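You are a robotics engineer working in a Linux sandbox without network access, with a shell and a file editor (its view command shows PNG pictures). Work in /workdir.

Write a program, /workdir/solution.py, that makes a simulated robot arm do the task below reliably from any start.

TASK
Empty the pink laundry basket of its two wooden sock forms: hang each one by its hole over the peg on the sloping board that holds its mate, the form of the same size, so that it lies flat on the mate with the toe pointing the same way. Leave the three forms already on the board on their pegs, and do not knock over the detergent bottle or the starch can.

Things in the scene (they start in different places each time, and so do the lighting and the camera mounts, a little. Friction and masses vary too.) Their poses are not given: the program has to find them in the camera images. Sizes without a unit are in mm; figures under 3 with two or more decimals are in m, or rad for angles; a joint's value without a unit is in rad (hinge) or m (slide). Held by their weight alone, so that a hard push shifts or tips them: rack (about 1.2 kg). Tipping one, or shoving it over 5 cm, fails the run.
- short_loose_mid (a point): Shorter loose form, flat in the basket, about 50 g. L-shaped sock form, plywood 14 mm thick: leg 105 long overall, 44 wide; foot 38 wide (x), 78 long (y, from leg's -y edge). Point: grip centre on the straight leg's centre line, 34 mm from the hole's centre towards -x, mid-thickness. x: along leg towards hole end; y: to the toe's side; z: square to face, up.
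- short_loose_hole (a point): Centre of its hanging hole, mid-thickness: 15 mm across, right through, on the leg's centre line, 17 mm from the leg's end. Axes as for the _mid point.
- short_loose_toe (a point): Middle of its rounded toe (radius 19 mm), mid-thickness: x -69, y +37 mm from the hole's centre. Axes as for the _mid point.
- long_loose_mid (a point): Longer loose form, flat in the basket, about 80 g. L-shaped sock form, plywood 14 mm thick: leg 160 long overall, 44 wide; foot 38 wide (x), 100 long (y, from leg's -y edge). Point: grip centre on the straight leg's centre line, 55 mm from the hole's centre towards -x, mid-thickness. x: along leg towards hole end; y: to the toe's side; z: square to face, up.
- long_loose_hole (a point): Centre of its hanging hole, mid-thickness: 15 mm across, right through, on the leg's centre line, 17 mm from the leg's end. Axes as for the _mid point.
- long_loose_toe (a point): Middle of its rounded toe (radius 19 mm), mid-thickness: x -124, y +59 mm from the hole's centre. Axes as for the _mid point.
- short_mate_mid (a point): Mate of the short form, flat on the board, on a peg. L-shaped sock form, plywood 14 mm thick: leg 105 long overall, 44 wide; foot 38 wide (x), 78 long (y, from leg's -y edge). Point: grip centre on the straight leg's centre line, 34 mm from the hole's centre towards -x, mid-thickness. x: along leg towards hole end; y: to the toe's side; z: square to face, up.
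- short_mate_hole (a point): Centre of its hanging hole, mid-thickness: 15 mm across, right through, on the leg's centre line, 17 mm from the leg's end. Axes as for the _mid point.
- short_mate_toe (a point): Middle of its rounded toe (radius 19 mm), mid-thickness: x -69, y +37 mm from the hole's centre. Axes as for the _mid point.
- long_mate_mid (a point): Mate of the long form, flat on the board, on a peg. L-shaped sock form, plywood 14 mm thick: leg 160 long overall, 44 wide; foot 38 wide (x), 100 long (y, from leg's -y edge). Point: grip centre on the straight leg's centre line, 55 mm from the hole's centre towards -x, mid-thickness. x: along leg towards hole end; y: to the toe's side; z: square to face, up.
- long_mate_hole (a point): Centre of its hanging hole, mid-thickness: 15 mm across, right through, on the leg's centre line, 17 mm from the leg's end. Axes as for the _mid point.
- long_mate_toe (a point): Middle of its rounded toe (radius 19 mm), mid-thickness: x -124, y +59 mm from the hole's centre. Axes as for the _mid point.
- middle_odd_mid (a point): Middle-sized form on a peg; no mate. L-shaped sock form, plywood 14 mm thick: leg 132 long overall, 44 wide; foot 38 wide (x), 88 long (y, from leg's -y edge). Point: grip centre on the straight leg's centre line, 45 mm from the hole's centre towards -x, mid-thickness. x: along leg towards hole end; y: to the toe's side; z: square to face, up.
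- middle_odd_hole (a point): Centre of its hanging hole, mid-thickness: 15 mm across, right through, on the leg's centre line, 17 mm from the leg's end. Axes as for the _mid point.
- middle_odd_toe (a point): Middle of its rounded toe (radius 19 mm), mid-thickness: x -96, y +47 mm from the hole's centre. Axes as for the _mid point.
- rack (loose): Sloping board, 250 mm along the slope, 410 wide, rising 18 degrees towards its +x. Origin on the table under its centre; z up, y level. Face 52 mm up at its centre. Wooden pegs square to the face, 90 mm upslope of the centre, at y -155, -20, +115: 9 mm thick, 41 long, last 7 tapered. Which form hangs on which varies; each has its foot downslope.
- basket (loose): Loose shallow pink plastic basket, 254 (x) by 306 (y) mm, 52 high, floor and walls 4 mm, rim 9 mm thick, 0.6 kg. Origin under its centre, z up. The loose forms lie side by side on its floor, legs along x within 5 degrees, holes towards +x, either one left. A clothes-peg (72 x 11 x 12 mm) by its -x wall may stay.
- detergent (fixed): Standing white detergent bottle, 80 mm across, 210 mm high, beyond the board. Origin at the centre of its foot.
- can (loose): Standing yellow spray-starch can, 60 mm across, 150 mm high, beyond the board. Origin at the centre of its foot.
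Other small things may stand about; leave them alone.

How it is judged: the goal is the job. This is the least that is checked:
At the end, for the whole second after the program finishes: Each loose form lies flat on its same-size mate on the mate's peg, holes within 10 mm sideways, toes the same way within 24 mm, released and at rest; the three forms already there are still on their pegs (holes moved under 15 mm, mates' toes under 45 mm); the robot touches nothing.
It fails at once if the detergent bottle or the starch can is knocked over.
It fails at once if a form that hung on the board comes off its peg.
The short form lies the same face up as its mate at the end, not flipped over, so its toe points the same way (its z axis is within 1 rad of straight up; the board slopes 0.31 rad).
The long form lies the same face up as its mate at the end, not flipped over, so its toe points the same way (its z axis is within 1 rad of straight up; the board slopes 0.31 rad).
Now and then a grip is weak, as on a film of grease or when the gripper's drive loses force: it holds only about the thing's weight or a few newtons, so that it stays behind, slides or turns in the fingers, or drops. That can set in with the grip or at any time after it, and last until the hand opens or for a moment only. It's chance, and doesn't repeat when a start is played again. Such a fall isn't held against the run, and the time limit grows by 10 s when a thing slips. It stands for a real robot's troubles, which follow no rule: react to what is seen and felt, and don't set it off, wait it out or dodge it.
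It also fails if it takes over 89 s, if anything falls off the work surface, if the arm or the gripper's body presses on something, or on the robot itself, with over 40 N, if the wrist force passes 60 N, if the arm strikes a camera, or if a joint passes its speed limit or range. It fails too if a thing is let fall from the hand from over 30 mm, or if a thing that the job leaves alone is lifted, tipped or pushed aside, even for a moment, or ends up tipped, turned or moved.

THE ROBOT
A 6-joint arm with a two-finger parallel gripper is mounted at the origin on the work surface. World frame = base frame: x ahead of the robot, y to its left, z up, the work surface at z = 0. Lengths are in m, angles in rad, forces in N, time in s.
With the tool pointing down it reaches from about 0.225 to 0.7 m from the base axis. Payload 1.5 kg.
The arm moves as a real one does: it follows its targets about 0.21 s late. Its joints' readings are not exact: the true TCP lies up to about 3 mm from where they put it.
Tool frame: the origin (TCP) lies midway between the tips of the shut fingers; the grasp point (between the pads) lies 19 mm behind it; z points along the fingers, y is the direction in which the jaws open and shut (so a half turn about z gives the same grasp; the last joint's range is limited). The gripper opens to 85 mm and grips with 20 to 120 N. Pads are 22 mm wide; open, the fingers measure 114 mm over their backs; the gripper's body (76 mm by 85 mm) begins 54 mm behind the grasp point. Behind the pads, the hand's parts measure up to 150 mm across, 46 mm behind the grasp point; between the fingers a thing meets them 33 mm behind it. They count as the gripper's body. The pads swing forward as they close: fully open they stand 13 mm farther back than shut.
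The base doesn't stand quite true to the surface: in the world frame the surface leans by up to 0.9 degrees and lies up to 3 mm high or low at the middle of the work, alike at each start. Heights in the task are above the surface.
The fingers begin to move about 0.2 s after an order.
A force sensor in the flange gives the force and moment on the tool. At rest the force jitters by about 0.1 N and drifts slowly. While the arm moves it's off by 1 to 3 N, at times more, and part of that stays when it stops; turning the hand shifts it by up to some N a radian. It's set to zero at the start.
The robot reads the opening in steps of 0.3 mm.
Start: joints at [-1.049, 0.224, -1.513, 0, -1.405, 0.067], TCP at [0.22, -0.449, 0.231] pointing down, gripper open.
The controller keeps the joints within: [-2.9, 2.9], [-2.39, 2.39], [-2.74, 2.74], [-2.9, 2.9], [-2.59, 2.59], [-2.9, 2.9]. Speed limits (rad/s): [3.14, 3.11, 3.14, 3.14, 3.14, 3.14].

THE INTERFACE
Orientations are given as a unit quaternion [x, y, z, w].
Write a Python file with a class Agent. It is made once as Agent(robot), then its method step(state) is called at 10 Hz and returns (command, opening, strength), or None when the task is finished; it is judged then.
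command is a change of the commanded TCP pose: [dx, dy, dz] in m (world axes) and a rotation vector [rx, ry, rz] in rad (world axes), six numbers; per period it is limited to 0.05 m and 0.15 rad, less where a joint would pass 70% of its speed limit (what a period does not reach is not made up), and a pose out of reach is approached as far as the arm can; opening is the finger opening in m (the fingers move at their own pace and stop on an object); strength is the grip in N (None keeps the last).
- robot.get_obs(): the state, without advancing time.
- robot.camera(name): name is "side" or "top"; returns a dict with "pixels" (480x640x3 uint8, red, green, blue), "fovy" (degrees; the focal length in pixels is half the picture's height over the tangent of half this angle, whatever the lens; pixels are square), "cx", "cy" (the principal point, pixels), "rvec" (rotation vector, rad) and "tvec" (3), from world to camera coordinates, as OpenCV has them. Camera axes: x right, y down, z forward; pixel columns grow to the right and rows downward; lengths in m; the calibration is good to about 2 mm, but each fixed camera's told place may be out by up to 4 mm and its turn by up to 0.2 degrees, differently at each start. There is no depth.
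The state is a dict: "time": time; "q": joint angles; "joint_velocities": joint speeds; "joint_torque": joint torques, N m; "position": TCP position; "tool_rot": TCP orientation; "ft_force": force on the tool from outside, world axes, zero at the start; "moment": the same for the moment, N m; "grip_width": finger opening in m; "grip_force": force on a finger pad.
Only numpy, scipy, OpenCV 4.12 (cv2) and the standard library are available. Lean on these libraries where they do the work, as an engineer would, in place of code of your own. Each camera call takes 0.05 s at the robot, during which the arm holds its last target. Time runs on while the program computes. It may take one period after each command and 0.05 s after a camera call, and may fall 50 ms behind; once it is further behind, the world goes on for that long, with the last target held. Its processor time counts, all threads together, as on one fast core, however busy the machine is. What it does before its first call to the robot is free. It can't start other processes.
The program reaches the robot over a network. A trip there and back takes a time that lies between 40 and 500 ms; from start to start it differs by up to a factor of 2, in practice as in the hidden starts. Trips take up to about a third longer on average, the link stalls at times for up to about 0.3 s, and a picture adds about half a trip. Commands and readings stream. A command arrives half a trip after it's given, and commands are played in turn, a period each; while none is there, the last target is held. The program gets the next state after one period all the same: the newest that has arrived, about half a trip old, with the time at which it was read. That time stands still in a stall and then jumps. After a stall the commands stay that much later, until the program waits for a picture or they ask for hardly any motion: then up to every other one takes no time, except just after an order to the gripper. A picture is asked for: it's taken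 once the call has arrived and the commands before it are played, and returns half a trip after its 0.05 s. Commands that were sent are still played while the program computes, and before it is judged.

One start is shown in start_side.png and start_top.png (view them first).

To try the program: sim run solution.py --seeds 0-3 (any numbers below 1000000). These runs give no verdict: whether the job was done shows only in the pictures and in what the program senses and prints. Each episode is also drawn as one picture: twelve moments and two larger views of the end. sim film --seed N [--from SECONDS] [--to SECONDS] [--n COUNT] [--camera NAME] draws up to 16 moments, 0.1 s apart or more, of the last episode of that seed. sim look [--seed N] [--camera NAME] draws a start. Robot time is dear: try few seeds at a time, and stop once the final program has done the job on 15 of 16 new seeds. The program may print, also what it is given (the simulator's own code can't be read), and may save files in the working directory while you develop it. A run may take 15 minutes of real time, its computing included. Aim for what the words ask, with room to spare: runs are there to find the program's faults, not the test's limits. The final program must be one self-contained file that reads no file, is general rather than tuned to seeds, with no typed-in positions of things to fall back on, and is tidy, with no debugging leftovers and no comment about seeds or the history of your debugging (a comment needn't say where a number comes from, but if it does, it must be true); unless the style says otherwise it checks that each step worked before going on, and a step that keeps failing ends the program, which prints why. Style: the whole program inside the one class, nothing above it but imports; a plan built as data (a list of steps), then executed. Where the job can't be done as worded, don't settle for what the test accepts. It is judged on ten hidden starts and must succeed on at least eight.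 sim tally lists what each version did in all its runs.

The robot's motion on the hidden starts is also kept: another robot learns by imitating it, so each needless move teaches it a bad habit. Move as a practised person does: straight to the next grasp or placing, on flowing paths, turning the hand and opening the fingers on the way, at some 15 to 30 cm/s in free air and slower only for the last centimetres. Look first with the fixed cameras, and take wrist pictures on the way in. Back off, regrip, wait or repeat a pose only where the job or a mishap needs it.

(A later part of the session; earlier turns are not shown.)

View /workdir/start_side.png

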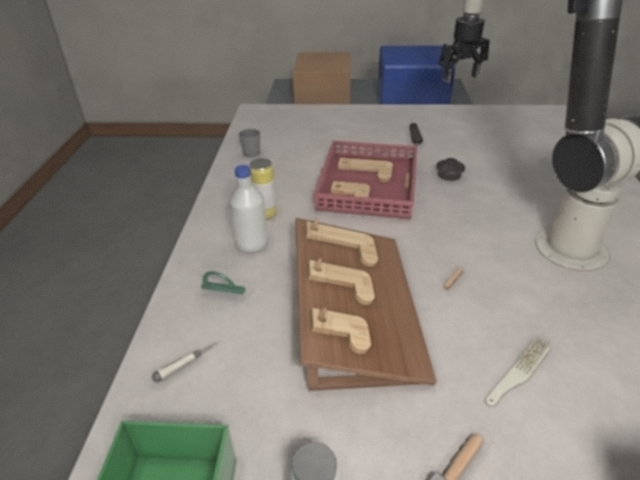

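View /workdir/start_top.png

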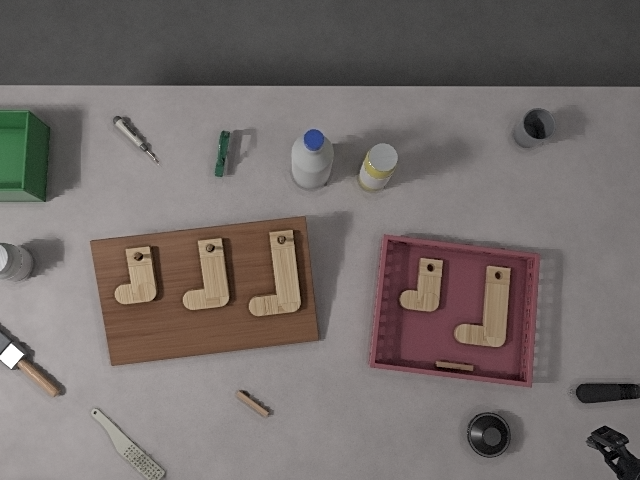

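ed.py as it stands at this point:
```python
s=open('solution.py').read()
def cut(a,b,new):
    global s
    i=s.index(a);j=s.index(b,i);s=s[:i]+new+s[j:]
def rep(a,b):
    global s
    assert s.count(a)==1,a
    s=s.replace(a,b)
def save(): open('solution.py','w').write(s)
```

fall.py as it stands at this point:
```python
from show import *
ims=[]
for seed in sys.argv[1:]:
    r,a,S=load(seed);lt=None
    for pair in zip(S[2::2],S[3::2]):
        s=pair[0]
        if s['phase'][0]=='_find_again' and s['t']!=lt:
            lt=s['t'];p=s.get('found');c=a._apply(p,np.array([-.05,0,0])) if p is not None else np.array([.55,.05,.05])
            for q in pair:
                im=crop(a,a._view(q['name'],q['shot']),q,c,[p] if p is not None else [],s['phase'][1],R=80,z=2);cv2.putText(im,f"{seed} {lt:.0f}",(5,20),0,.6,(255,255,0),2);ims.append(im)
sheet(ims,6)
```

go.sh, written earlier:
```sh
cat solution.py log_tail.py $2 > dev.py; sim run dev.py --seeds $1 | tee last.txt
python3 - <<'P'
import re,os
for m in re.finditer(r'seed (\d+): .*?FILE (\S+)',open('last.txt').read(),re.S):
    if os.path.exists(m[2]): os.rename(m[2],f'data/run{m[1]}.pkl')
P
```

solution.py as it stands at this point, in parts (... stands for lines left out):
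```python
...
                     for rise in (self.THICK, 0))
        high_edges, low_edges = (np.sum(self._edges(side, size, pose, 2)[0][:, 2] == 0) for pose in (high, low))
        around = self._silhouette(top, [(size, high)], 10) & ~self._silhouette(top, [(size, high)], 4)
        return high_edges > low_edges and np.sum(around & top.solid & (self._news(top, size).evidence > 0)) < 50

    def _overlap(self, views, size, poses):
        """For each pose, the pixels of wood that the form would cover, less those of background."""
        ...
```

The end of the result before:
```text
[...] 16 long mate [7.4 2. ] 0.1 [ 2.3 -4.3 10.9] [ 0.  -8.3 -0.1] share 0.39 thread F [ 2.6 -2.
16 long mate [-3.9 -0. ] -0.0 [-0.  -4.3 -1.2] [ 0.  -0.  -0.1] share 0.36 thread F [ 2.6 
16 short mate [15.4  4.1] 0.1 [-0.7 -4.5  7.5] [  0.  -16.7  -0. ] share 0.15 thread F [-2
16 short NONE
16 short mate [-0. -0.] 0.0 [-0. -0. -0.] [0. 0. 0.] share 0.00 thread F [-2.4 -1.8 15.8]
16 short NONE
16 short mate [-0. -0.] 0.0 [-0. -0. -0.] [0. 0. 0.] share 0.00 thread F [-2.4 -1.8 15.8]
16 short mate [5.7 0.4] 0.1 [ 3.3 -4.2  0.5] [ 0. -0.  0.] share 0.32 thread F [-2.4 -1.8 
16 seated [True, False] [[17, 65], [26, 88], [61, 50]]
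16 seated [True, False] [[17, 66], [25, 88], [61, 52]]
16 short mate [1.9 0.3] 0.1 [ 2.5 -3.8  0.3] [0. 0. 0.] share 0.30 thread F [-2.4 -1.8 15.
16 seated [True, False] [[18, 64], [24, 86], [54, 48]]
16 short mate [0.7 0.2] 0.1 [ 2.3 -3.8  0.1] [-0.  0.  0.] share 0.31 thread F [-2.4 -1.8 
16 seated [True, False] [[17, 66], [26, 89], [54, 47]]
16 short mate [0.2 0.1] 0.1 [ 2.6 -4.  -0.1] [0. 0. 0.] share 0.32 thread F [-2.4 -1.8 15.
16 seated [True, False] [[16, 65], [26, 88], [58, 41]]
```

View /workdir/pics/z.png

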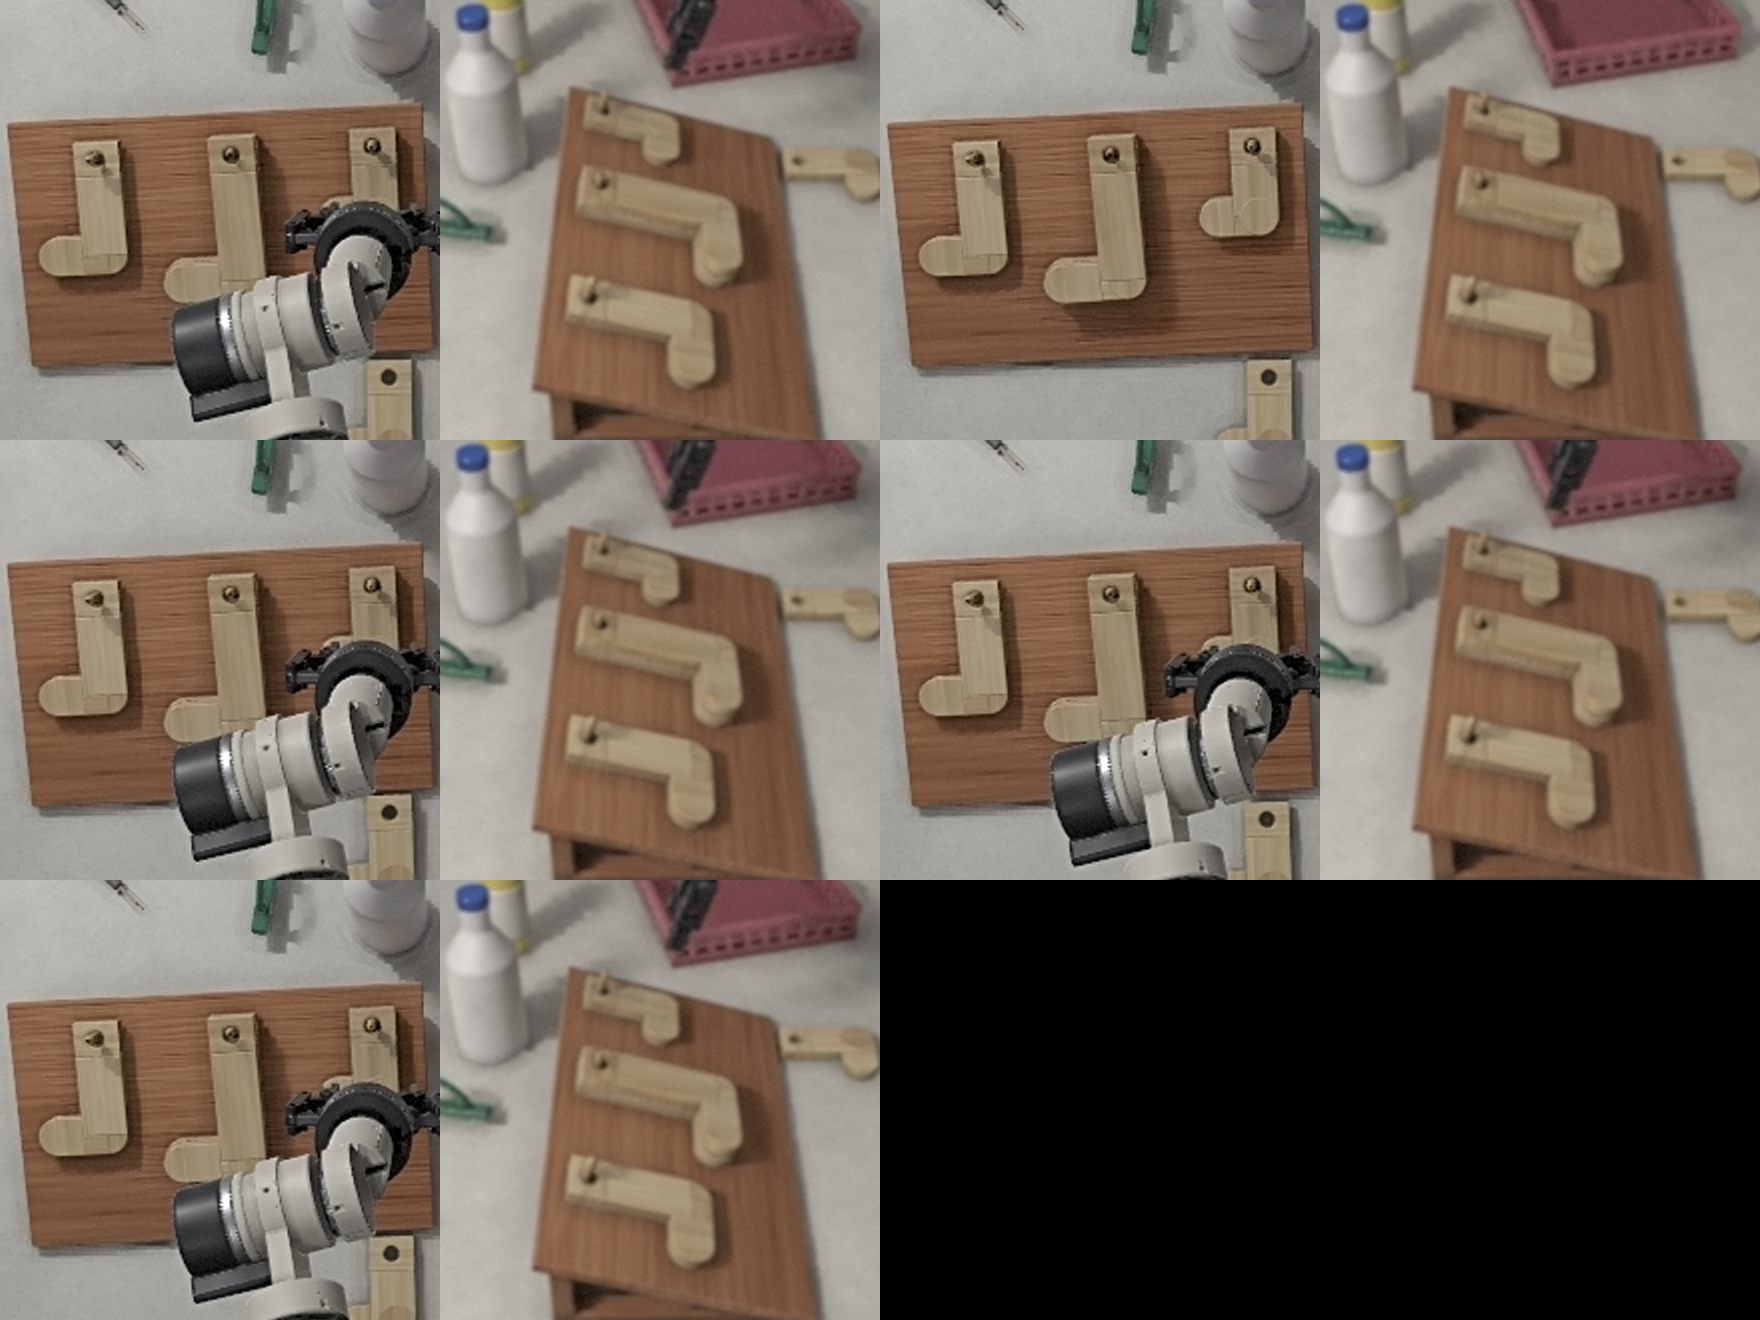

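```bash
cd /workdir; python3 - <<'E'
from ed import *
rep("        return high_edges > low_edges and np.sum(around & top.solid & (self._news(top, size).evidence > 0)) < 50\n","        overhang = np.sum(around & top.solid & (self._news(top, size).evidence > 0))\n        return high_edges > 0.7 * low_edges and overhang < 50\n")
save()
E
bash go.sh 16 swing_tail.py; bash go.sh 20-22 drop_tail.py; python3 fall.py 20 21 22; sed -n 1,400p solution.py
```

```bash
cd /workdir; sed -n '401,$p' solution.py
```

View /workdir/pics/z.png

```text
seed 16: ran (41.57 s, 0.38 s of it while the program computed)
  peaks (forces smoothed over 0.04 s; joint_speed as a share of its limit): {'wrist_N': 37.28, 'joint_speed': 0.3}
  printed:
    survey@0.0 reach@0.0 FILE /workdir/data/r137829837030.pkl
    grip@3.5 carry@4.1 sight@13.3 [droop 0.12] thread@13.9 release@16.1 reach@16.5 grip@20.0 carry@20.5 sight@28.5 [droop 0.24] thread@29.1 Mishap: the short form did not go onto its peg.
    sight@32.2 [droop 0.38] thread@32.8 release@34.8 inspect@35.3 Mishap: the long form does not lie on its mate.
    find_again@36.2 inspect@38.8 Done: both forms lie on their mates.
seed 16 drawn, picture: /workdir/pics/film_35_16.png
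1 run
seed 20: ran (23.71 s, 0.28 s of it while the program computed)
  peaks (forces smoothed over 0.04 s; joint_speed as a share of its limit): {'wrist_N': 21.85, 'joint_speed': 0.24}
  printed:
    survey@0.0 reach@0.0 FILE /workdir/data/r224946477651.pkl
    grip@3.4 carry@4.0 sight@6.7 thread@7.3 Mishap: the long form slipped out of the hand.
    find_again@7.9 reach@9.9 grip@12.7 carry@13.2 sight@15.9 thread@16.5 Mishap: the short form slipped out of the hand.
    find_again@18.3 inspect@21.1 Done: both forms lie on their mates.
seed 21: ran (28.92 s, 1.3 s of it while the program computed)
  peaks (forces smoothed over 0.04 s; joint_speed as a share of its limit): {'wrist_N': 17.01, 'joint_speed': 0.39}
  printed:
    survey@0.0 reach@0.0 FILE /workdir/data/r224797334444.pkl
    grip@3.4 carry@4.0 Mishap: the long form slipped out of the hand.
    find_again@6.2 reach@8.2 grip@12.0 carry@12.5 sight@15.0 thread@15.6 release@17.7 reach@18.2 grip@21.1 carry@21.8 Mishap: the short form slipped out of the hand.
    find_again@24.1 reach@26.9 Stopped: the short form lies where the fingers have no room to grip it.
seed 22: ran (42.43 s, 1.27 s of it while the program computed)
  peaks (forces smoothed over 0.04 s; joint_speed as a share of its limit): {'wrist_N': 25.25, 'joint_speed': 0.28}
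  printed:
    survey@0.0 reach@0.0 FILE /workdir/data/r224863039361.pkl
    grip@3.3 carry@3.8 sight@7.4 thread@8.1 Mishap: the long form slipped out of the hand.
    find_again@8.6 reach@11.3 grip@15.4 carry@15.9 sight@17.9 thread@18.5 release@20.6 reach@21.1 grip@25.1 carry@25.8 Mishap: the short form slipped out of the hand.
    find_again@28.4 reach@30.9 grip@34.5 carry@35.0 sight@36.7 thread@37.3 release@39.2 inspect@39.7 Done: both forms lie on their mates.
seed 20 drawn, picture: /workdir/pics/film_38_20.png
seed 21 drawn, picture: /workdir/pics/film_38_21.png
seed 22 drawn, picture: /workdir/pics/film_38_22.png
3 run
from itertools import product
from types import SimpleNamespace

import cv2
import numpy as np
from scipy.ndimage import convolve1d
from scipy.optimize import differential_evolution, least_squares
from scipy.spatial import KDTree
from scipy.spatial.transform import Rotation


class Agent:
    """Hangs the two loose sock forms on their mates' pegs.

    Poses are 4x4 matrices, lengths are in m. A form's frame lies in its top face at the
    hole's centre (x along the leg, y to the toe); the board's lies at its face's centre.
    The hole has less play than the cameras' calibration has error, so the held form is
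    sighted once beside its peg, by the same camera that found the peg.
    """

    # The things.
    TOE = {"short": (-0.069, 0.037), "middle": (-0.096, 0.047), "long": (-0.124, 0.059)}
    THICK, LEG_WIDTH, LEG_END, TOE_RADIUS, HOLE_RADIUS = 0.014, 0.044, 0.017, 0.019, 0.0075
    SLOPE, BOARD_HEIGHT, BOARD_HALF = np.radians(18), 0.052, (0.125, 0.205)
    PEG_X, PEG_YS, PEG_LENGTH = 0.090, (-0.155, -0.020, 0.115), 0.041
    PLAY = 0.003  # a hanging form's hole lies this far downslope of its peg
    FLOOR, RIM, BASKET_HALF = 0.004, 0.052, (0.127, 0.153)

    # The cell's calibration, measured with both cameras and by touch.
    SURFACE_HEIGHT, SURFACE_LEAN = -0.004, (0.011, -0.007, 0.0)
    TCP_ERROR = (0.0, 0.002, -0.003)  # the true TCP less its reading

    # The hand.
    GRIP_X = {"short": -0.031, "long": -0.072}  # near the centre of mass, clear of the foot
    GRIP_DEPTH = 0.013  # TCP below the top face; the tips stay short of the underside
    PINCH = 0.008  # the middle of the pads' contact lies this far behind the TCP
    OPENINGS, STRENGTH, GENTLE = (0.064, 0.056), 50.0, 20.0

    # The motion: period (s), speeds (m/s) and turning rate (rad/s).
    PERIOD, FAST, BRISK, NEAR, SLOW, TURN_RATE = 0.1, 0.27, 0.18, 0.045, 0.03, 1.0

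    IN_PLANE = (0.02, 0.02, 0, 0, 0, 0.3)  # spread of a guess for a form that lies flat
    TRIES = 4

    def __init__(self, robot):
        self.robot = robot
        self.shapes = {size: self._shape(size) for size in self.TOE}
        self.surface = self._pose((0, 0, self.SURFACE_HEIGHT), self.SURFACE_LEAN)
        self.camera_fix = {"top": np.eye(4), "side": np.eye(4)}
        self.board = self.basket = self.top_eye = None
        # Form poses by size: on the board at the start, yet to be hung, as first seen, and hung.
        self.hung, self.loose, self.origin, self.placed = {}, {}, {}, {}
        self.clutter = {}  # for each camera, the wood-coloured pixels that are no form
        self.mishaps = {}
        self.in_hand = None  # the tool's pose in the held form's frame
        self.state = self.target = self.opening = None
        self.strength = self.STRENGTH
        self.commands = self._execute([(self._survey, None), (self._inspect, None)])

    def step(self, state):
        self.state = state
        if self.target is None:
            self.target, self.opening = self._tool(), state["grip_width"]
        return next(self.commands, None)

    # ------------------------------------------------------------------ the plan

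    def _execute(self, plan):
        """Runs a list of steps, each an action and the size of the form it is for.

        A step may return new steps: they are run next, in place of that form's remaining ones.
        """
        try:
            while plan:
                action, size = plan.pop(0)
                new = yield from (action(size) if size else action())
                if new is not None:
                    plan = new + [step for step in plan if size is None or step[1] != size]
            print("Done: both forms lie on their mates.")
        except RuntimeError as reason:
            print(f"Stopped: {reason}.")

    def _hanging(self, size, first=None):
        """The steps that hang one form, from the action `first` on."""
        actions = [self._reach, self._grip, self._carry, self._sight, self._thread, self._release]
        return [(action, size) for action in actions[actions.index(first or self._reach):]]

    def _mishap(self, size, what, remedy):
        """Counts a mishap and returns the steps that mend it; ends the job if it keeps happening."""
        message = f"the {size} form {what}"
        self.mishaps[message] = self.mishaps.get(message, 0) + 1
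        if self.mishaps[message] >= self.TRIES:
            raise RuntimeError(f"{message}, {self.TRIES} times")
        print(f"Mishap: {message}.")
        return [(remedy, size)]

    # ------------------------------------------------------------------ the steps

    def _survey(self):
        """Finds everything and plans the job, the form nearer the hand first."""
        for tries_left in reversed(range(self.TRIES)):
            try:
                self._read_scene(self._look())
                break
            except RuntimeError:
                if not tries_left:
                    raise
                yield self._command(self.target)
        order = sorted(self.loose, key=lambda size: self._distance(self.loose[size], self.target))
        return [step for size in order for step in self._hanging(size)]

    def _reach(self, size):
        self.in_hand, opening = self._choose_grasp(size)
        grasp = self.loose[size] @ self.in_hand
        above = self._back(grasp, 0.10)
        way = self._way_out()
        way += self._way_past_edge(way[-1][0] if way else self.target, above, self.PEG_LENGTH + 0.035)
        self.opening = opening
        way += [(above, self.FAST), (self._back(grasp, 0.025), self.BRISK), (grasp, self.NEAR)]
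        bumped = self._pushed_by(14.0, -grasp[:3, 2])
        if not (yield from self._move(way, bumped, settle=0.005)):
            yield self._command(self._back(self._tool(), 0.005))
            return self._mishap(size, "was not reached, as the hand met something", self._find_again)

    def _grip(self, size):
        opening, self.opening = self.opening, 0.0
        firm = yield from self._wait(lambda: self.state["grip_force"] > self.STRENGTH / 3, 1.4)
        if not (firm and self._holding()):
            self.opening = opening
            return self._mishap(size, "was not gripped firmly", self._find_again)

    def _carry(self, size):
        beside = self._beside_peg(size)
        way = self._way_from_under_board(size)
        lift = self._back(way[-1][0] if way else self.target, 0.08)
        if self._relative(self.board, lift)[1, 3] > -self.BOARD_HALF[1] - 0.15:
            lift[2, 3] = max(lift[2, 3], beside[2, 3] + 0.02)
        height = self._relative(self.board, beside)[2, 3] + 0.005
        way += [(lift, self.BRISK)] + self._way_past_edge(beside, lift, height) + [(beside, self.FAST)]
        snagged = self._pushed_by(15.0, -self.board[:3, 1])
        if not (yield from self._move(way, lambda: not self._holding() or snagged(), settle=0.003)):
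            if self._holding():
                yield self._command(self._tool())
                return self._mishap(size, "caught on something", self._set_down)
            return self._mishap(size, "slipped out of the hand", self._find_again)

    def _sight(self, size):
        """Measures where the mate is now and how the form sits in the hand."""
        yield self._command(self.target)
        views = self._look()
        self.state = self.robot.get_obs()
        if not self._holding():
            return self._mishap(size, "slipped out of the hand", self._find_again)
        expected = self._tool() @ np.linalg.inv(self.in_hand)
        self.hung[size] = self._follow(views[0], size, self.hung[size], (0.01, 0.01, 0, 0, 0, 0.005), 0.12)
        seen = self._find_held([self._news(view, size) for view in views], size, expected)
        if seen is None:
            return self._mishap(size, "was not recognised in the hand", self._set_down)
        self.in_hand = self._relative(seen, self._tool())
        if abs(self._droop()) > 0.5:
            return self._mishap(size, "swung in the fingers", self._set_down)

    def _thread(self, size):
        """Lowers the hole over the peg until the form all but rests on its mate."""
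        rest = self.THICK + 0.002 + 0.012 * abs(self._droop())  # a slanted pad's corner reaches lower
        way = [(self._over_peg(size, height) @ self.in_hand, speed) for height, speed in
               ((self.PEG_LENGTH + 0.012, self.BRISK), (self.PEG_LENGTH - 0.009, self.SLOW), (rest, self.NEAR))]
        blocked = self._pushed_by(6.0, self.board[:3, 2])
        if (yield from self._move(way, lambda: not self._holding() or blocked(), settle=0.003)):
            return None
        yield self._command(self._tool())
        if not self._holding():
            return self._mishap(size, "slipped out of the hand", self._find_again)
        underside = self._relative(self.board, self.target @ np.linalg.inv(self.in_hand))[2, 3] - self.THICK
        if underside > self.PEG_LENGTH - 0.015:
            return self._mishap(size, "did not go onto its peg", self._present)

    def _release(self, size):
        yield from self._let_go(self.OPENINGS[0])
        self.placed[size] = self._over_peg(size, self.THICK)
        del self.loose[size]

    def _inspect(self):
        """Draws the hand back and checks that both forms lie on their mates."""
        yield from self._move(self._way_out(), settle=0.03)
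        views = self._look()
        for size in list(self.placed):
            if not self._seated(views, size):
                del self.placed[size]
                return self._mishap(size, "does not lie on its mate", self._find_again) + [(self._inspect, None)]

    # ------------------------------------------------------------------ the remedies

    def _present(self, size):
        """Brings the held form back beside its peg for a new sighting."""
        way = [(self._pose(0.018 * self.board[:3, 2]) @ self.target, 2 * self.NEAR), (self._beside_peg(size), self.BRISK)]
        yield from self._move(way, settle=0.003)
        return self._hanging(size, self._sight)

    def _set_down(self, size):
        """Lays the form back in the basket: lowest end first, then rolled flat in a gentle grip."""
        droop, corners = self._droop(), self.shapes[size].corners
        low_end = (corners[:, 0].min() if droop > 0 else self.LEG_END, 0, -self.THICK)
        arc = [self._pose((0, 0, 0.002)) @ self.origin[size] @ self._pitch(low_end, -angle)
               @ self._pitch(self._pinch(), angle - droop) @ self.in_hand for angle in np.linspace(droop, 0, 6)]
        up, above = self._pose((0, 0, 0.04)) @ self.target, self._pose((0, 0, 0.09)) @ arc[0]
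        way = [(up, self.BRISK)] + self._way_past_edge(up, above, 0.11)
        way += [(above, self.FAST), (self._pose((0, 0, 0.015)) @ arc[0], self.BRISK)]
        if (yield from self._move(way, lambda: not self._holding())):
            self.strength = self.GENTLE
            pressed = self._pushed_by(18.0, self.surface[:3, 2])
            if not (yield from self._move([(pose, self.SLOW) for pose in arc], pressed, settle=0.003)):
                yield self._command(self._tool())
        return [(self._find_again, size)]

    def _find_again(self, size):
        """Opens the hand, draws it out of the cameras' way and looks where the form lies now."""
        self.opening, self.strength = max(self.opening, self.OPENINGS[-1]), self.STRENGTH
        if self._holding():
            yield from self._let_go(self.opening)
        way = self._way_out()
        bearing = np.arctan2(self.basket[1, 3], self.basket[0, 3])
        aside = self._pose((0.37 * np.cos(bearing), 0.37 * np.sin(bearing), 0.19), (np.pi, 0, 0))
        yield from self._move(way + [(aside, self.FAST)], settle=0.02)
        self.loose.pop(size, None)
        for _ in range(self.TRIES):
            views = self._look()
            for poses in (self.hung, self.loose):
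                for other in poses.keys() - self.placed.keys():
                    poses[other] = self._follow(views[0], other, poses[other], self.IN_PLANE, 0.35)
            if self._seated(views, size):
                self.placed[size] = self._over_peg(size, self.THICK)
                return []
            pose = self._find_fallen([self._news(view, size) for view in views], size)
            if pose is not None:
                self.loose[size] = pose
                return self._hanging(size)
        raise RuntimeError(f"the {size} form cannot be found again")

    # ------------------------------------------------------------------ poses and ways

    def _over_peg(self, size, height):
        """Pose of a form turned like its mate, its hole on the peg's axis, its underside at `height`."""
        return self._pose(self.board[:3, :3] @ (self.PLAY, 0, height)) @ self.hung[size]

    def _beside_peg(self, size):
        """Tool pose just short of the peg, where the top camera sees the held form clear of its mate."""
        height = self.PEG_LENGTH + 0.016 + 0.09 * abs(self._droop())
        ray = self.top_eye - self.hung[size][:3, 3]
        square = self._pitch(self._pinch(), -self._droop()) @ self.in_hand
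        return self._over_peg(size, height) @ self._pose((0, height * ray[1] / ray[2] - 0.062, 0)) @ square

    def _way_out(self):
        """The way back along the fingers, if they are down among things."""
        height = self._relative(self.surface, self.target)[2, 3]
        return [(self._back(self.target, 0.08), self.BRISK)] if height < 0.15 else []

    def _way_from_under_board(self, size):
        """The way that draws a gripped form clear of the board's raised side edge, if it fell there."""
        x, y, z = self._apply(self._relative(self.board, self.loose[size]), self.shapes[size].rim).T
        overlap = y[(np.abs(x) < self.BOARD_HALF[0]) & (z < -0.005)].max(initial=-np.inf) + self.BOARD_HALF[1] + 0.012
        if overlap < 0:
            return []
        return [(self._pose((0, 0, 0.003) - overlap * self.board[:3, 1]) @ self.target, self.NEAR)]

    def _way_past_edge(self, inner, outer, height):
        """A waypoint that keeps a move between a pose over the board and one beyond it above the pegs."""
        edge = -self.BOARD_HALF[1] - 0.08
        waypoint = self._relative(self.board, inner)
        if not self._relative(self.board, outer)[1, 3] < edge < waypoint[1, 3] or waypoint[2, 3] > 0.15:
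            return []
        waypoint[1:3, 3] = edge, height
        return [(self.board @ waypoint, self.FAST)]

    def _pinch(self):
        """The point of the held form about which it can turn in the fingers."""
        return self._back(self.in_hand, self.PINCH)[:3, 3]

    def _droop(self):
        """The angle by which the held form's foot hangs below square to the fingers."""
        return np.arctan2(-self.in_hand[0, 2], -self.in_hand[2, 2])

    def _choose_grasp(self, size):
        """The tool's pose on the leg, and the opening, nearest the usual ones that leave the hand room."""
        form = self.loose[size]
        if form[2, 2] < 0.7:
            raise RuntimeError(f"the {size} form lies on edge or face down, and the hand cannot turn it over")
        if form[0, 0] < -0.6:
            raise RuntimeError(f"the {size} form lies turned too far round for the wrist")
        usual = self.GRIP_X[size]
        choices = product(np.arange(usual, 0.005, 0.008), self.OPENINGS, (0, 0.003, 0.006), (0, -0.25, 0.25))
        for x, opening, shallower, lean in sorted(
                choices, key=lambda c: c[0] - c[1] + 5 * c[2] + 0.15 * abs(c[3])):
            grip = (self._pose((x, 0, shallower - self.GRIP_DEPTH), (np.pi, 0, 0))
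                    @ self._pitch((0, 0, -self.PINCH), lean))
            hand = self._hand_points(opening)
            swept = np.vstack([self._apply(self._back(form @ grip, back), hand) for back in (0, 0.02, 0.04)])
            if self._clearance(swept, size).min() > 0:
                return grip, opening
        raise RuntimeError(f"the {size} form lies where the fingers have no room to grip it")

    def _hand_points(self, opening):
        """Points under the fingertips, the fingers' backs, the knuckles and the body, in the tool frame."""
        side = np.vstack([self._grid((-x, self.LEG_WIDTH / 2), (x, y), z, 0.004) for x, y, z in (
            (0.012, opening / 2 + 0.009, -0.003), (0.014, opening / 2 + 0.017, -0.025),
            (0.020, 0.062, -0.050), (0.020, 0.075, -0.065), (0.038, 0.043, -0.073))])
        return np.vstack([side, side * (1, -1, 1)])

    def _clearance(self, points, size):
        """Each point's height above whatever lies under it, the form of this size aside."""
        def local(frame):
            return self._apply(np.linalg.inv(frame), points)

        basket, board = local(self.basket), local(self.board)
        outside = np.max(np.abs(basket[:, :2]) - self.BASKET_HALF, 1)
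        gaps = [basket[:, 2] - np.select([outside < -0.008, outside < 0.005], [self.FLOOR, self.RIM]),
                np.where(np.all(np.abs(board[:, :2]) < self.BOARD_HALF, 1), board[:, 2], np.inf)]
        for y in self.PEG_YS:
            over = np.linalg.norm(board[:, :2] - (self.PEG_X, y), axis=1) < 0.008
            gaps.append(np.where(over, board[:, 2] - self.PEG_LENGTH, np.inf))
        for other, pose in self._others(size):
            form = local(pose)
            over = self.shapes[other].tree.query(form[:, :2], distance_upper_bound=0.005)[0] < np.inf
            gaps.append(np.where(over, form[:, 2], np.inf))
        return np.min(gaps, 0)

    def _others(self, size):
        """Size and pose of every form but the loose one of this size."""
        return list(self.hung.items()) + [item for item in {**self.loose, **self.placed}.items() if item[0] != size]

    # ------------------------------------------------------------------ motion

    def _tool(self):
        return self._pose(self.state["position"] + self.TCP_ERROR, Rotation.from_quat(self.state["tool_rot"]).as_rotvec())

    def _command(self, pose):
        change = np.r_[pose[:3, 3] - self.target[:3, 3], self._turn(self.target, pose)]
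        self.target = pose
        return change, self.opening, self.strength

    def _holding(self):
        return abs(self.state["grip_width"] - self.LEG_WIDTH) < 0.006

    def _pushed_by(self, newtons, direction):
        """A test of whether the wrist force has grown by this much along a direction."""
        before = self.state["ft_force"] @ direction
        return lambda: self.state["ft_force"] @ direction - before > newtons

    def _let_go(self, opening):
        self.opening = opening
        if not (yield from self._wait(lambda: self.state["grip_width"] > self.LEG_WIDTH + 0.005, 3.0)):
            raise RuntimeError("the hand does not open")

    def _move(self, way, stop=lambda: False, settle=np.inf):
        """Follows [(pose, speed), ...] with rounded corners, until the arm is within `settle` of the end.

        Returns False if `stop` cut the move short.
        """
        start = last = self.target
        times, knots = [0.0], [np.r_[start[:3, 3], 0, 0, 0]]
        for pose, speed in way:
            times.append(times[-1] + max(np.linalg.norm(pose[:3, 3] - last[:3, 3]) / speed,
                                         np.linalg.norm(self._turn(last, pose)) / self.TURN_RATE, 1e-3))
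            knots.append(np.r_[pose[:3, 3], self._turn(start, pose)])
            last = pose
        ticks = np.arange(-1, np.ceil(times[-1] / self.PERIOD) + 3) * self.PERIOD
        path = np.transpose([np.interp(ticks, times, axis) for axis in np.transpose(knots)])
        for point in convolve1d(path, np.array([1, 2, 2, 2, 1]) / 8, axis=0, mode="nearest"):
            if stop():
                return False
            pose = self._pose(turn=point[3:]) @ start
            pose[:3, 3] = point[:3]
            yield self._command(pose)
        yield from self._wait(lambda: stop() or self._distance(self._tool(), self.target) < settle, 1.2)
        return not stop()

    def _wait(self, done, seconds):
        for _ in range(round(seconds / self.PERIOD)):
            if done():
                return True
            yield self._command(self.target)
        return done()

    # ------------------------------------------------------------------ finding things

    def _read_scene(self, views):
        """Finds the board, the basket and the five forms."""
        top = views[0]
        level = self._rectangle(top, top.board, self.BOARD_HEIGHT)
        self.board = level @ self._pose((0, 0, self.BOARD_HEIGHT), (0, -self.SLOPE, 0))
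        self.basket = self._rectangle(top, self._largest(top.pink), self.RIM)
        floor = self.basket @ self._pose((0, 0, self.FLOOR))
        self.hung = self._find_flat(top, ("short", "middle", "long"), self.board, self.BOARD_HALF)
        self.loose = self._find_flat(top, ("short", "long"), floor, self.BASKET_HALF)
        self._adjust_scene(views, level)
        self.hung = {size: self._fit([top], size, pose, self.IN_PLANE, (2,))[0] for size, pose in self.hung.items()}
        self.origin, self.top_eye = dict(self.loose), top.eye
        for view in views:
            self.clutter[view.name] = self._grow(view.solid & ~self._silhouette(view, self._others(None), 4), 2)
```

```text
    def _rectangle(self, view, contour, height):
        """Frame on the surface under a rectangular outline, x along its short side, away from the base."""
        points = self._on_plane(view, contour[:, 0], self.surface @ self._pose((0, 0, height)))
        centre, (along, across), angle = cv2.minAreaRect(points.astype(np.float32))
        angle = (angle + (along > across) * 90 + 90) % 180 - 90
        return self.surface @ self._planar((*centre, np.radians(angle)))

    def _find_flat(self, view, sizes, support, half):
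        """Poses of the forms of these sizes, smallest first, that lie flat on a rectangular support."""
        plane = support @ self._pose((0, 0, self.THICK))
        _, _, stats, centres = cv2.connectedComponentsWithStats(view.solid.astype(np.uint8))
        centres = self._on_plane(view, centres[1:], plane)[np.argsort(stats[1:, cv2.CC_STAT_AREA])]
        centres = centres[np.all(np.abs(centres) < half, 1)][-len(sizes):]
        found = {}
        for size, centre in zip(sizes, centres):
            pose, share = self._match_flat(view, size, plane, centre, np.linspace(-0.6, 0.6, 19))
            if share > 0.4:
                found[size] = pose
        if len(found) < len(sizes):
            raise RuntimeError("not all of the forms are to be seen")
        return found

    def _match_flat(self, view, size, plane, centre, yaws):
        """Fits a form with its top face in a plane and its middle near `centre`, from the best of these yaws."""
        to_hole = self._planar(-self.shapes[size].face.mean(0) * (1, 1, 0))
        turns = np.array([self._planar((0, 0, yaw)) @ to_hole for yaw in yaws])
        shifts = product(np.linspace(-0.014, 0.014, 5), repeat=2)
        poses = np.vstack([plane @ self._planar((*(centre + shift), 0)) @ turns for shift in shifts])
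        return self._fit([view], size, poses[self._overlap([view], size, poses).argmax()], self.IN_PLANE, (6, 4, 2))

    def _adjust_scene(self, views, level):
        """Fits board, forms and small camera corrections together, so that both pictures agree."""
        tilt = self._relative(level, self.board)
        on_pegs = sorted(self.hung, key=lambda size: self._relative(level, self.hung[size])[1, 3])
        sizes = on_pegs + list(self.loose)
        camera_spread, edge_spread = 0.002, 2.5  # m or rad; pixels, as the points of an edge err together

        def arrange(x):
            for view, (shift, turn) in zip(views, x[:12].reshape(2, 2, 3)):
                self.camera_fix[view.name] = self._pose(shift, turn)
                self._aim(view)
            board = level @ self._planar(x[12:15]) @ tilt
            poses = [board @ self._pose((self.PEG_X - self.PLAY, y, self.THICK), (0, 0, yaw))
                     for y, yaw in zip(self.PEG_YS, x[15:18])]
            return board, poses + [pose @ self._planar(shift)
                                   for pose, shift in zip(self.loose.values(), x[18:].reshape(2, 3))]

        def errors(x, edges):
            poses = arrange(x)[1]
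            return np.concatenate([self._edge_errors(view, poses[i], found) / edge_spread for view, i, found in edges]
                                  + [x[:12] / camera_spread])

        x = np.zeros(24)
        poses = [self.hung[size] for size in on_pegs] + list(self.loose.values())
        for used, reach in ((views[:1], 2), (views, 6), (views, 2)):
            edges = [(view, i, self._edges(view, size, poses[i], reach))
                     for view in used for i, size in enumerate(sizes)]
            x = least_squares(errors, x, args=(edges,), x_scale="jac", max_nfev=6).x
            self.board, poses = arrange(x)
        self.hung, self.loose = dict(zip(on_pegs, poses)), dict(zip(self.loose, poses[3:]))

    def _find_held(self, views, size, expected):
        """Pose of the form in the hand, where it may have turned about the pinch; None if not seen."""
        def support(pose):
            return sum(view.evidence[self._silhouette(view, [(size, pose)], 0)].sum() for view in views)

        def refine(guess, pitch_spread):
            spread = (0.004, 0.004, 0.0015, 0, pitch_spread, 0.005)
            return self._fit(views, size, guess, spread, (5, 2), "leg and hole")[0]

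        pose = refine(expected, 0)
        centred = expected @ self._pose((0, self._relative(expected, pose)[1, 3], 0))
        turned = max((centred @ self._pitch(self._pinch(), turn) for turn in np.linspace(-1.6, 1.6, 33)), key=support)
        turned = refine(turned, 0.05)
        if support(turned) > support(pose) + 60:
            pose = turned
        pose, share = self._fit(views[:1], size, pose, (0.004, 0.004, 0, 0, 0, 0), (2,), "leg and hole")
        return pose if share > 0.12 or pose[2, 2] < 0.7 else None

    def _find_fallen(self, views, size):
        """Pose of a form that may lie anyhow, from the wood that is new in the pictures; None if not seen."""
        top = views[0]
        new = top.solid & (top.evidence > 0)
        if new.sum() < 100:
            return None
        blob = cv2.moments(self._largest(new))
        pixel = np.array([[blob["m10"], blob["m01"]]]) / blob["m00"]

        # Mostly it lies flat on the table, the basket's floor or the board, resting on nothing else.
        flat, guesses = [], []
        supports = self.surface, self.basket @ self._pose((0, 0, self.FLOOR)), self.board
        for support, face in product(supports, (self._pose((0, 0, self.THICK)), self._pose(turn=(np.pi, 0, 0)))):
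            spot = self._apply(support, np.c_[self._on_plane(top, pixel, support), [0]])
            if abs(self._clearance(spot, size)[0]) > 0.001:
                continue
            plane = support @ face
            centre = self._on_plane(top, pixel, plane)[0]
            pose, share = self._match_flat(top, size, plane, centre, np.linspace(-np.pi, np.pi, 48, endpoint=False))
            under = self._clearance(self._apply(pose, self.shapes[size].face), size) - self.THICK / 2
            guesses.append(pose)
            if share > 0.45 and np.mean(np.abs(under) < 0.001) > 0.95:
                flat.append((pose, share))
        found = flat or [self._fit(views, size, guess, (0.01,) * 3 + (0.2,) * 3, (6, 4, 2, 2))
                         for guess in guesses + self._guess_tilted(views, size, pixel)]
        pose, share = max(found, key=lambda item: item[1])
        return pose if share > 0.2 else None

    def _guess_tilted(self, views, size, pixel):
        """Rough poses, either face up, that cover the wood in both views, near a pixel of the top one."""
        top, shape = views[0], self.shapes[size]
        ground = self._apply(self.surface, np.append(self._on_plane(top, pixel, self.surface), 0))
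        ray = (top.eye - ground) / (top.eye - ground)[2]
        # The basket's wall or the board may hide part of it from the side camera.
        lenient = [top, SimpleNamespace(**{**vars(views[1]), "evidence": np.maximum(views[1].evidence, -0.4)})]

        def poses(x, flip):
            """Columns of x: shift in x and y, height, yaw, and tilt about x and y."""
            result = np.tile(np.eye(4), (x.shape[1], 1, 1))
            turn = Rotation.from_euler("zxy", x[3:].T) * Rotation.from_rotvec((flip, 0, 0))
            result[:, :3, :3] = turn.as_matrix()
            result[:, :3, 3] = ground + x[2][:, None] * ray - turn.apply(shape.face.mean(0))
            result[:, :2, 3] += x[:2].T
            return result

        bounds = [(-0.04, 0.04)] * 2 + [(0.005, 0.14), (-np.pi, np.pi)] + [(-0.8, 0.8)] * 2
        guesses = []
        for flip in (0, 0, np.pi):
            best = differential_evolution(lambda x: -self._overlap(lenient, size, poses(x, flip)), bounds, maxiter=50,
                                          polish=False, vectorized=True, updating="deferred").x
            guesses.append(poses(best[:, None], flip)[0])
        return guesses

    def _follow(self, top, size, pose, spread, least_share):
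        """A resting form's pose brought up to date, in case it or its support was nudged."""
        moved, share = self._fit([top], size, pose, spread, (8, 4, 2), "leg")
        return moved if share > least_share else pose

    def _seated(self, views, size):
        """Whether the side camera sees the stack's top two forms high, and the top camera no overhang."""
        top, side = views
        high, low = (self._follow(top, size, self.hung[size] @ self._pose((0, 0, rise)), self.IN_PLANE, 0.12)
                     for rise in (self.THICK, 0))
        high_edges, low_edges = (np.sum(self._edges(side, size, pose, 2)[0][:, 2] == 0) for pose in (high, low))
        around = self._silhouette(top, [(size, high)], 10) & ~self._silhouette(top, [(size, high)], 4)
        overhang = np.sum(around & top.solid & (self._news(top, size).evidence > 0))
        return high_edges > 0.7 * low_edges and overhang < 50

    def _overlap(self, views, size, poses):
        """For each pose, the pixels of wood that the form would cover, less those of background."""
        shape = self.shapes[size]
        points = shape.face @ poses[:, :3, :3].transpose(0, 2, 1) + poses[:, None, :3, 3]
        scores = np.zeros(len(poses))
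        for view in views:
            pixels = self._project(view, points).astype(np.float32)
            ray = view.eye - points.mean(1)
            slant = np.abs(np.sum(ray * poses[:, :3, 2], 1)) / np.linalg.norm(ray, axis=1) ** 3
            scores += (cv2.remap(view.evidence, pixels, None, cv2.INTER_LINEAR).mean(1)
                       * shape.area * slant * view.focal ** 2)
        return scores

    def _fit(self, views, size, guess, spread, reaches, part="outline"):
        """Pulls a form's outline onto the pictures' edges. Returns its pose and the share that fits.

        `spread` is the guess's uncertainty in its own six axes; an axis with none is held.
        The top view uses only the named part, as the arm may hide the rest.
        """
        basis = np.diag(spread)[np.nonzero(spread)]

        def pose(x):
            return guess @ self._pose(*np.split(x @ basis, 2))

        def errors(x, edges):
            at = pose(x)
            return np.concatenate([self._edge_errors(view, at, found) for view, found in edges] + [x])

        x = np.zeros(len(basis))
        for reach in reaches:
            edges = [(view, self._edges(view, size, pose(x), reach, part if view.name == "top" else "outline"))
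                     for view in views]
            result = least_squares(errors, x, args=(edges,), max_nfev=12)
            x = result.x
        return pose(x), np.sum(np.abs(result.fun[:-len(x)]) < 0.6) / len(self.shapes[size].rim) / len(views)

    def _edges(self, view, size, pose, reach, part="outline"):
        """Looks for the wood's edge within `reach` pixels across each point of a form's silhouette."""
        shape = self.shapes[size]
        points = shape.rim.copy()
        ray = self._apply(np.linalg.inv(pose), view.eye) - points
        flank = np.sum(ray * shape.outward, 1) / np.linalg.norm(ray, axis=1)
        facing = np.sign(ray[0, 2])
        # A wide flank shows its far edge; a narrow one shows as a drop in brightness at the face's edge.
        wide = flank > 0.45
        narrow = (flank > 0.05) & ~wide
        points[wide == (facing > 0), 2] = -self.THICK
        pixels = self._project(view, self._apply(pose, points))
        along = self._project(view, self._apply(pose, points + 1e-3 * facing * shape.along)) - pixels
        across = np.c_[-along[:, 1], along[:, 0]] / np.linalg.norm(along, axis=1)[:, None]

        # An edge has wood 3 pixels inside it and background 3 or 5 pixels outside.
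        offsets = np.arange(-reach - 3, reach + 5.1, 0.5)
        scan = (pixels[:, None] + offsets[:, None] * across[:, None]).astype(np.float32)
        colour = cv2.remap(view.image, scan, None, cv2.INTER_CUBIC)
        evidence = cv2.remap(view.evidence, scan, None, cv2.INTER_LINEAR)
        change = np.gradient(colour, axis=1)
        change[narrow] = np.minimum(change[narrow], 0)
        slope = np.linalg.norm(change, axis=2)
        before, here, after = slope[:, 5:-11], slope[:, 6:-10], slope[:, 7:-9]
        border = (evidence[:, :-16] > 0.5) & (np.minimum(evidence[:, 12:-4], evidence[:, 16:]) < -0.5)
        score = here * (border & (here > before) & (here >= after))
        rows = np.flatnonzero((score.max(1) > 0.02) & shape.parts[part])
        peak = rows, score[rows].argmax(1)
        shift = offsets[peak[1] + 6] + 0.25 * (before - after)[peak] / (before - 2 * here + after)[peak]
        weight = np.where(wide | narrow, 0.4, 1.0)[rows]
        return points[rows], pixels[rows] + shift[:, None] * across[rows], across[rows] * weight[:, None]

    def _edge_errors(self, view, pose, edges):
        """How far the outline lies off the edges found, in pixels, with large errors softened."""
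        points, pixels, across = edges
        errors = np.sum((self._project(view, self._apply(pose, points)) - pixels) * across, 1)
        return errors * np.sqrt(2 / (1 + np.hypot(1, errors / 0.4)))

    # ------------------------------------------------------------------ pictures

    def _look(self):
        return [self._view(name, self.robot.camera(name)) for name in ("top", "side")]

    def _news(self, view, size):
        """The view without the evidence of wood that things other than this loose form explain."""
        known = self.clutter[view.name] | self._silhouette(view, self._others(size), 2)
        return SimpleNamespace(**{**vars(view), "evidence": view.evidence * ~(known & view.wood)})

    def _silhouette(self, view, forms, margin):
        """Mask of the pixels that these (size, pose) forms cover, grown by a margin."""
        mask = np.zeros(view.wood.shape, np.uint8)
        for (size, pose), depth in product(forms, np.linspace(0, self.THICK, 5)):
            pixels = self._project(view, self._apply(pose, self.shapes[size].corners - (0, 0, depth)))
            cv2.fillPoly(mask, [pixels.round().astype(np.int32)], 1)
        return self._grow(mask, margin)

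    @staticmethod
    def _grow(mask, margin):
        return cv2.dilate(mask.astype(np.uint8), np.ones((2 * margin + 1,) * 2, np.uint8)) > 0

    def _view(self, name, shot):
        """A picture, white-balanced on the grey table and sorted by colour, with its camera."""
        image = shot["pixels"].astype(np.float32)
        sample = image[140::6, 140:560:6].reshape(-1, 3)
        tint = np.ptp(sample, axis=1) / (sample.max(1) + 1)
        image /= np.median(sample[tint <= np.percentile(tint, 60)], axis=0)
        smooth = cv2.GaussianBlur(image, (0, 0), 0.7)
        hue, saturation, value = cv2.split(cv2.cvtColor(smooth, cv2.COLOR_RGB2HSV))
        warm = (hue > 10) & (hue < 55) & (saturation > 0.15) & (value > 0.2)
        board = self._largest(warm)

        # The forms are paler and yellower than the board, glare on it only paler.
        # Both splits are learnt from the board's own pixels.
        on_board = cv2.drawContours(np.zeros(warm.shape, np.uint8), [board], 0, 1, cv2.FILLED) > 0
        pale, yellow = (
            feature > cv2.threshold(feature[on_board & warm], 0, 1, cv2.THRESH_OTSU)[0]
            for feature in map(cv2.convertScaleAbs, (255 * smooth[..., 1] / (smooth[..., 0] + 1e-3), 4 * hue)))
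        wood = warm & pale & (yellow | ~self._grow(on_board, 1)) & (value > 0.4)
        black = (value < 0.4) & (saturation < 0.25)

        # Evidence for a form: +1 on wood, -1 on background, 0 where the hand or wrist may hide it.
        view = SimpleNamespace(
            name=name, image=image, board=board, wood=wood,
            solid=cv2.morphologyEx(wood.astype(np.uint8), cv2.MORPH_OPEN, np.ones((5, 5))) > 0,
            pink=(hue > 315) & (saturation > 0.3) & (value > 0.2),
            evidence=wood.astype(np.float32) * 2 - 1 + black,
            told=self._pose(shot["tvec"], shot["rvec"]), centre=np.array([shot["cx"], shot["cy"]]),
            focal=len(image) / 2 / np.tan(np.radians(shot["fovy"]) / 2))
        self._aim(view)
        for centre in self._apply(self.target, np.outer(np.linspace(-0.10, -0.34, 17), (0, 0, 1))):
            radius = 0.042 * view.focal / np.linalg.norm(view.eye - centre)
            cv2.circle(view.evidence, self._project(view, centre).round().astype(int), round(radius), 0, cv2.FILLED)
        return view

    def _aim(self, view):
        """Applies the camera's correction to the pose it was told to have."""
        view.from_world = self.camera_fix[view.name] @ view.told
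        view.eye = -view.from_world[:3, 3] @ view.from_world[:3, :3]

    def _project(self, view, points):
        local = self._apply(view.from_world, points)
        return local[..., :2] / local[..., 2:] * view.focal + view.centre

    @staticmethod
    def _on_plane(view, pixels, plane):
        """Where the pixels' rays meet a frame's xy plane, in that frame."""
        rays = ((pixels - view.centre) / view.focal)[None]
        return cv2.perspectiveTransform(rays, np.linalg.inv((view.from_world @ plane)[:3, [0, 1, 3]]))[0]

    @staticmethod
    def _largest(mask):
        mask = cv2.morphologyEx(mask.astype(np.uint8), cv2.MORPH_OPEN, np.ones((3, 3)))
        contours = cv2.findContours(mask, cv2.RETR_EXTERNAL, cv2.CHAIN_APPROX_NONE)[0]
        if not contours:
            raise RuntimeError("nothing of the colour looked for is in the picture")
        return max(contours, key=cv2.contourArea)

    # ------------------------------------------------------------------ geometry

    def _shape(self, size):
        """A form's outline, points along it with their directions, and points over its middle plane."""
        (x, y), radius, half = self.TOE[size], self.TOE_RADIUS, self.LEG_WIDTH / 2
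        toe = [(x + radius * np.cos(a), y + radius * np.sin(a)) for a in np.linspace(0, np.pi, 19)]
        heel = [(x - radius * np.cos(a), radius - half - radius * np.sin(a)) for a in np.linspace(0, np.pi / 2, 10)]
        outline = np.array([(self.LEG_END, -half), (self.LEG_END, half), (x + radius, half)] + toe + heel, np.float32)
        corners = np.c_[outline, np.zeros(len(outline))]
        rim, along = [], []
        for a, b in zip(corners, np.roll(corners, -1, 0)):
            length = np.linalg.norm(b - a)
            count = max(1, round(length / 0.003))
            rim += [a + (b - a) * (i + 0.5) / count for i in range(count)]
            along += [(b - a) / length] * count
        outer = np.arange(len(rim) + 16) < len(rim)
        for angle in np.linspace(0, 2 * np.pi, 16, endpoint=False):
            rim.append(self.HOLE_RADIUS * np.array([np.cos(angle), np.sin(angle), 0]))
            along.append((np.sin(angle), -np.cos(angle), 0))
        leg = np.array(rim)[:, 0] > x + radius + 0.001
        parts = {"outline": outer, "leg": outer & leg, "leg and hole": leg}
        grid = self._grid(outline.min(0) + 0.003, outline.max(0) - 0.003, -self.THICK / 2)
        face = grid[[cv2.pointPolygonTest(outline, point[:2], False) > 0 for point in grid]]
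        return SimpleNamespace(corners=corners, rim=np.array(rim), parts=parts, along=np.array(along),
                               outward=np.cross(along, (0, 0, 1)), face=face, tree=KDTree(face[:, :2]),
                               area=cv2.contourArea(outline))

    @staticmethod
    def _grid(low, high, z, pitch=0.006):
        xs, ys = np.meshgrid(*(np.linspace(a, b, round((b - a) / pitch) + 1) for a, b in zip(low, high)))
        return np.c_[xs.ravel(), ys.ravel(), np.full(xs.size, z)]

    @staticmethod
    def _pose(position=(0, 0, 0), turn=(0, 0, 0)):
        pose = np.eye(4)
        pose[:3, :3], pose[:3, 3] = cv2.Rodrigues(np.array(turn, float))[0], position
        return pose

    def _planar(self, shift):
        return self._pose((shift[0], shift[1], 0), (0, 0, shift[2]))

    def _pitch(self, point, angle):
        """A turn about the y axis through a point."""
        return self._pose(point, (0, angle, 0)) @ self._pose(np.negative(point))

    @staticmethod
    def _distance(one, other):
        return np.linalg.norm(one[:3, 3] - other[:3, 3])

    def _back(self, tool, distance):
        return tool @ self._pose((0, 0, -distance))

    @staticmethod
    def _apply(pose, points):
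        return points @ pose[:3, :3].T + pose[:3, 3]

    @staticmethod
    def _relative(frame, pose):
        return np.linalg.solve(frame, pose)

    @staticmethod
    def _turn(start, end):
        return Rotation.from_matrix(end[:3, :3] @ start[:3, :3].T).as_rotvec()
```

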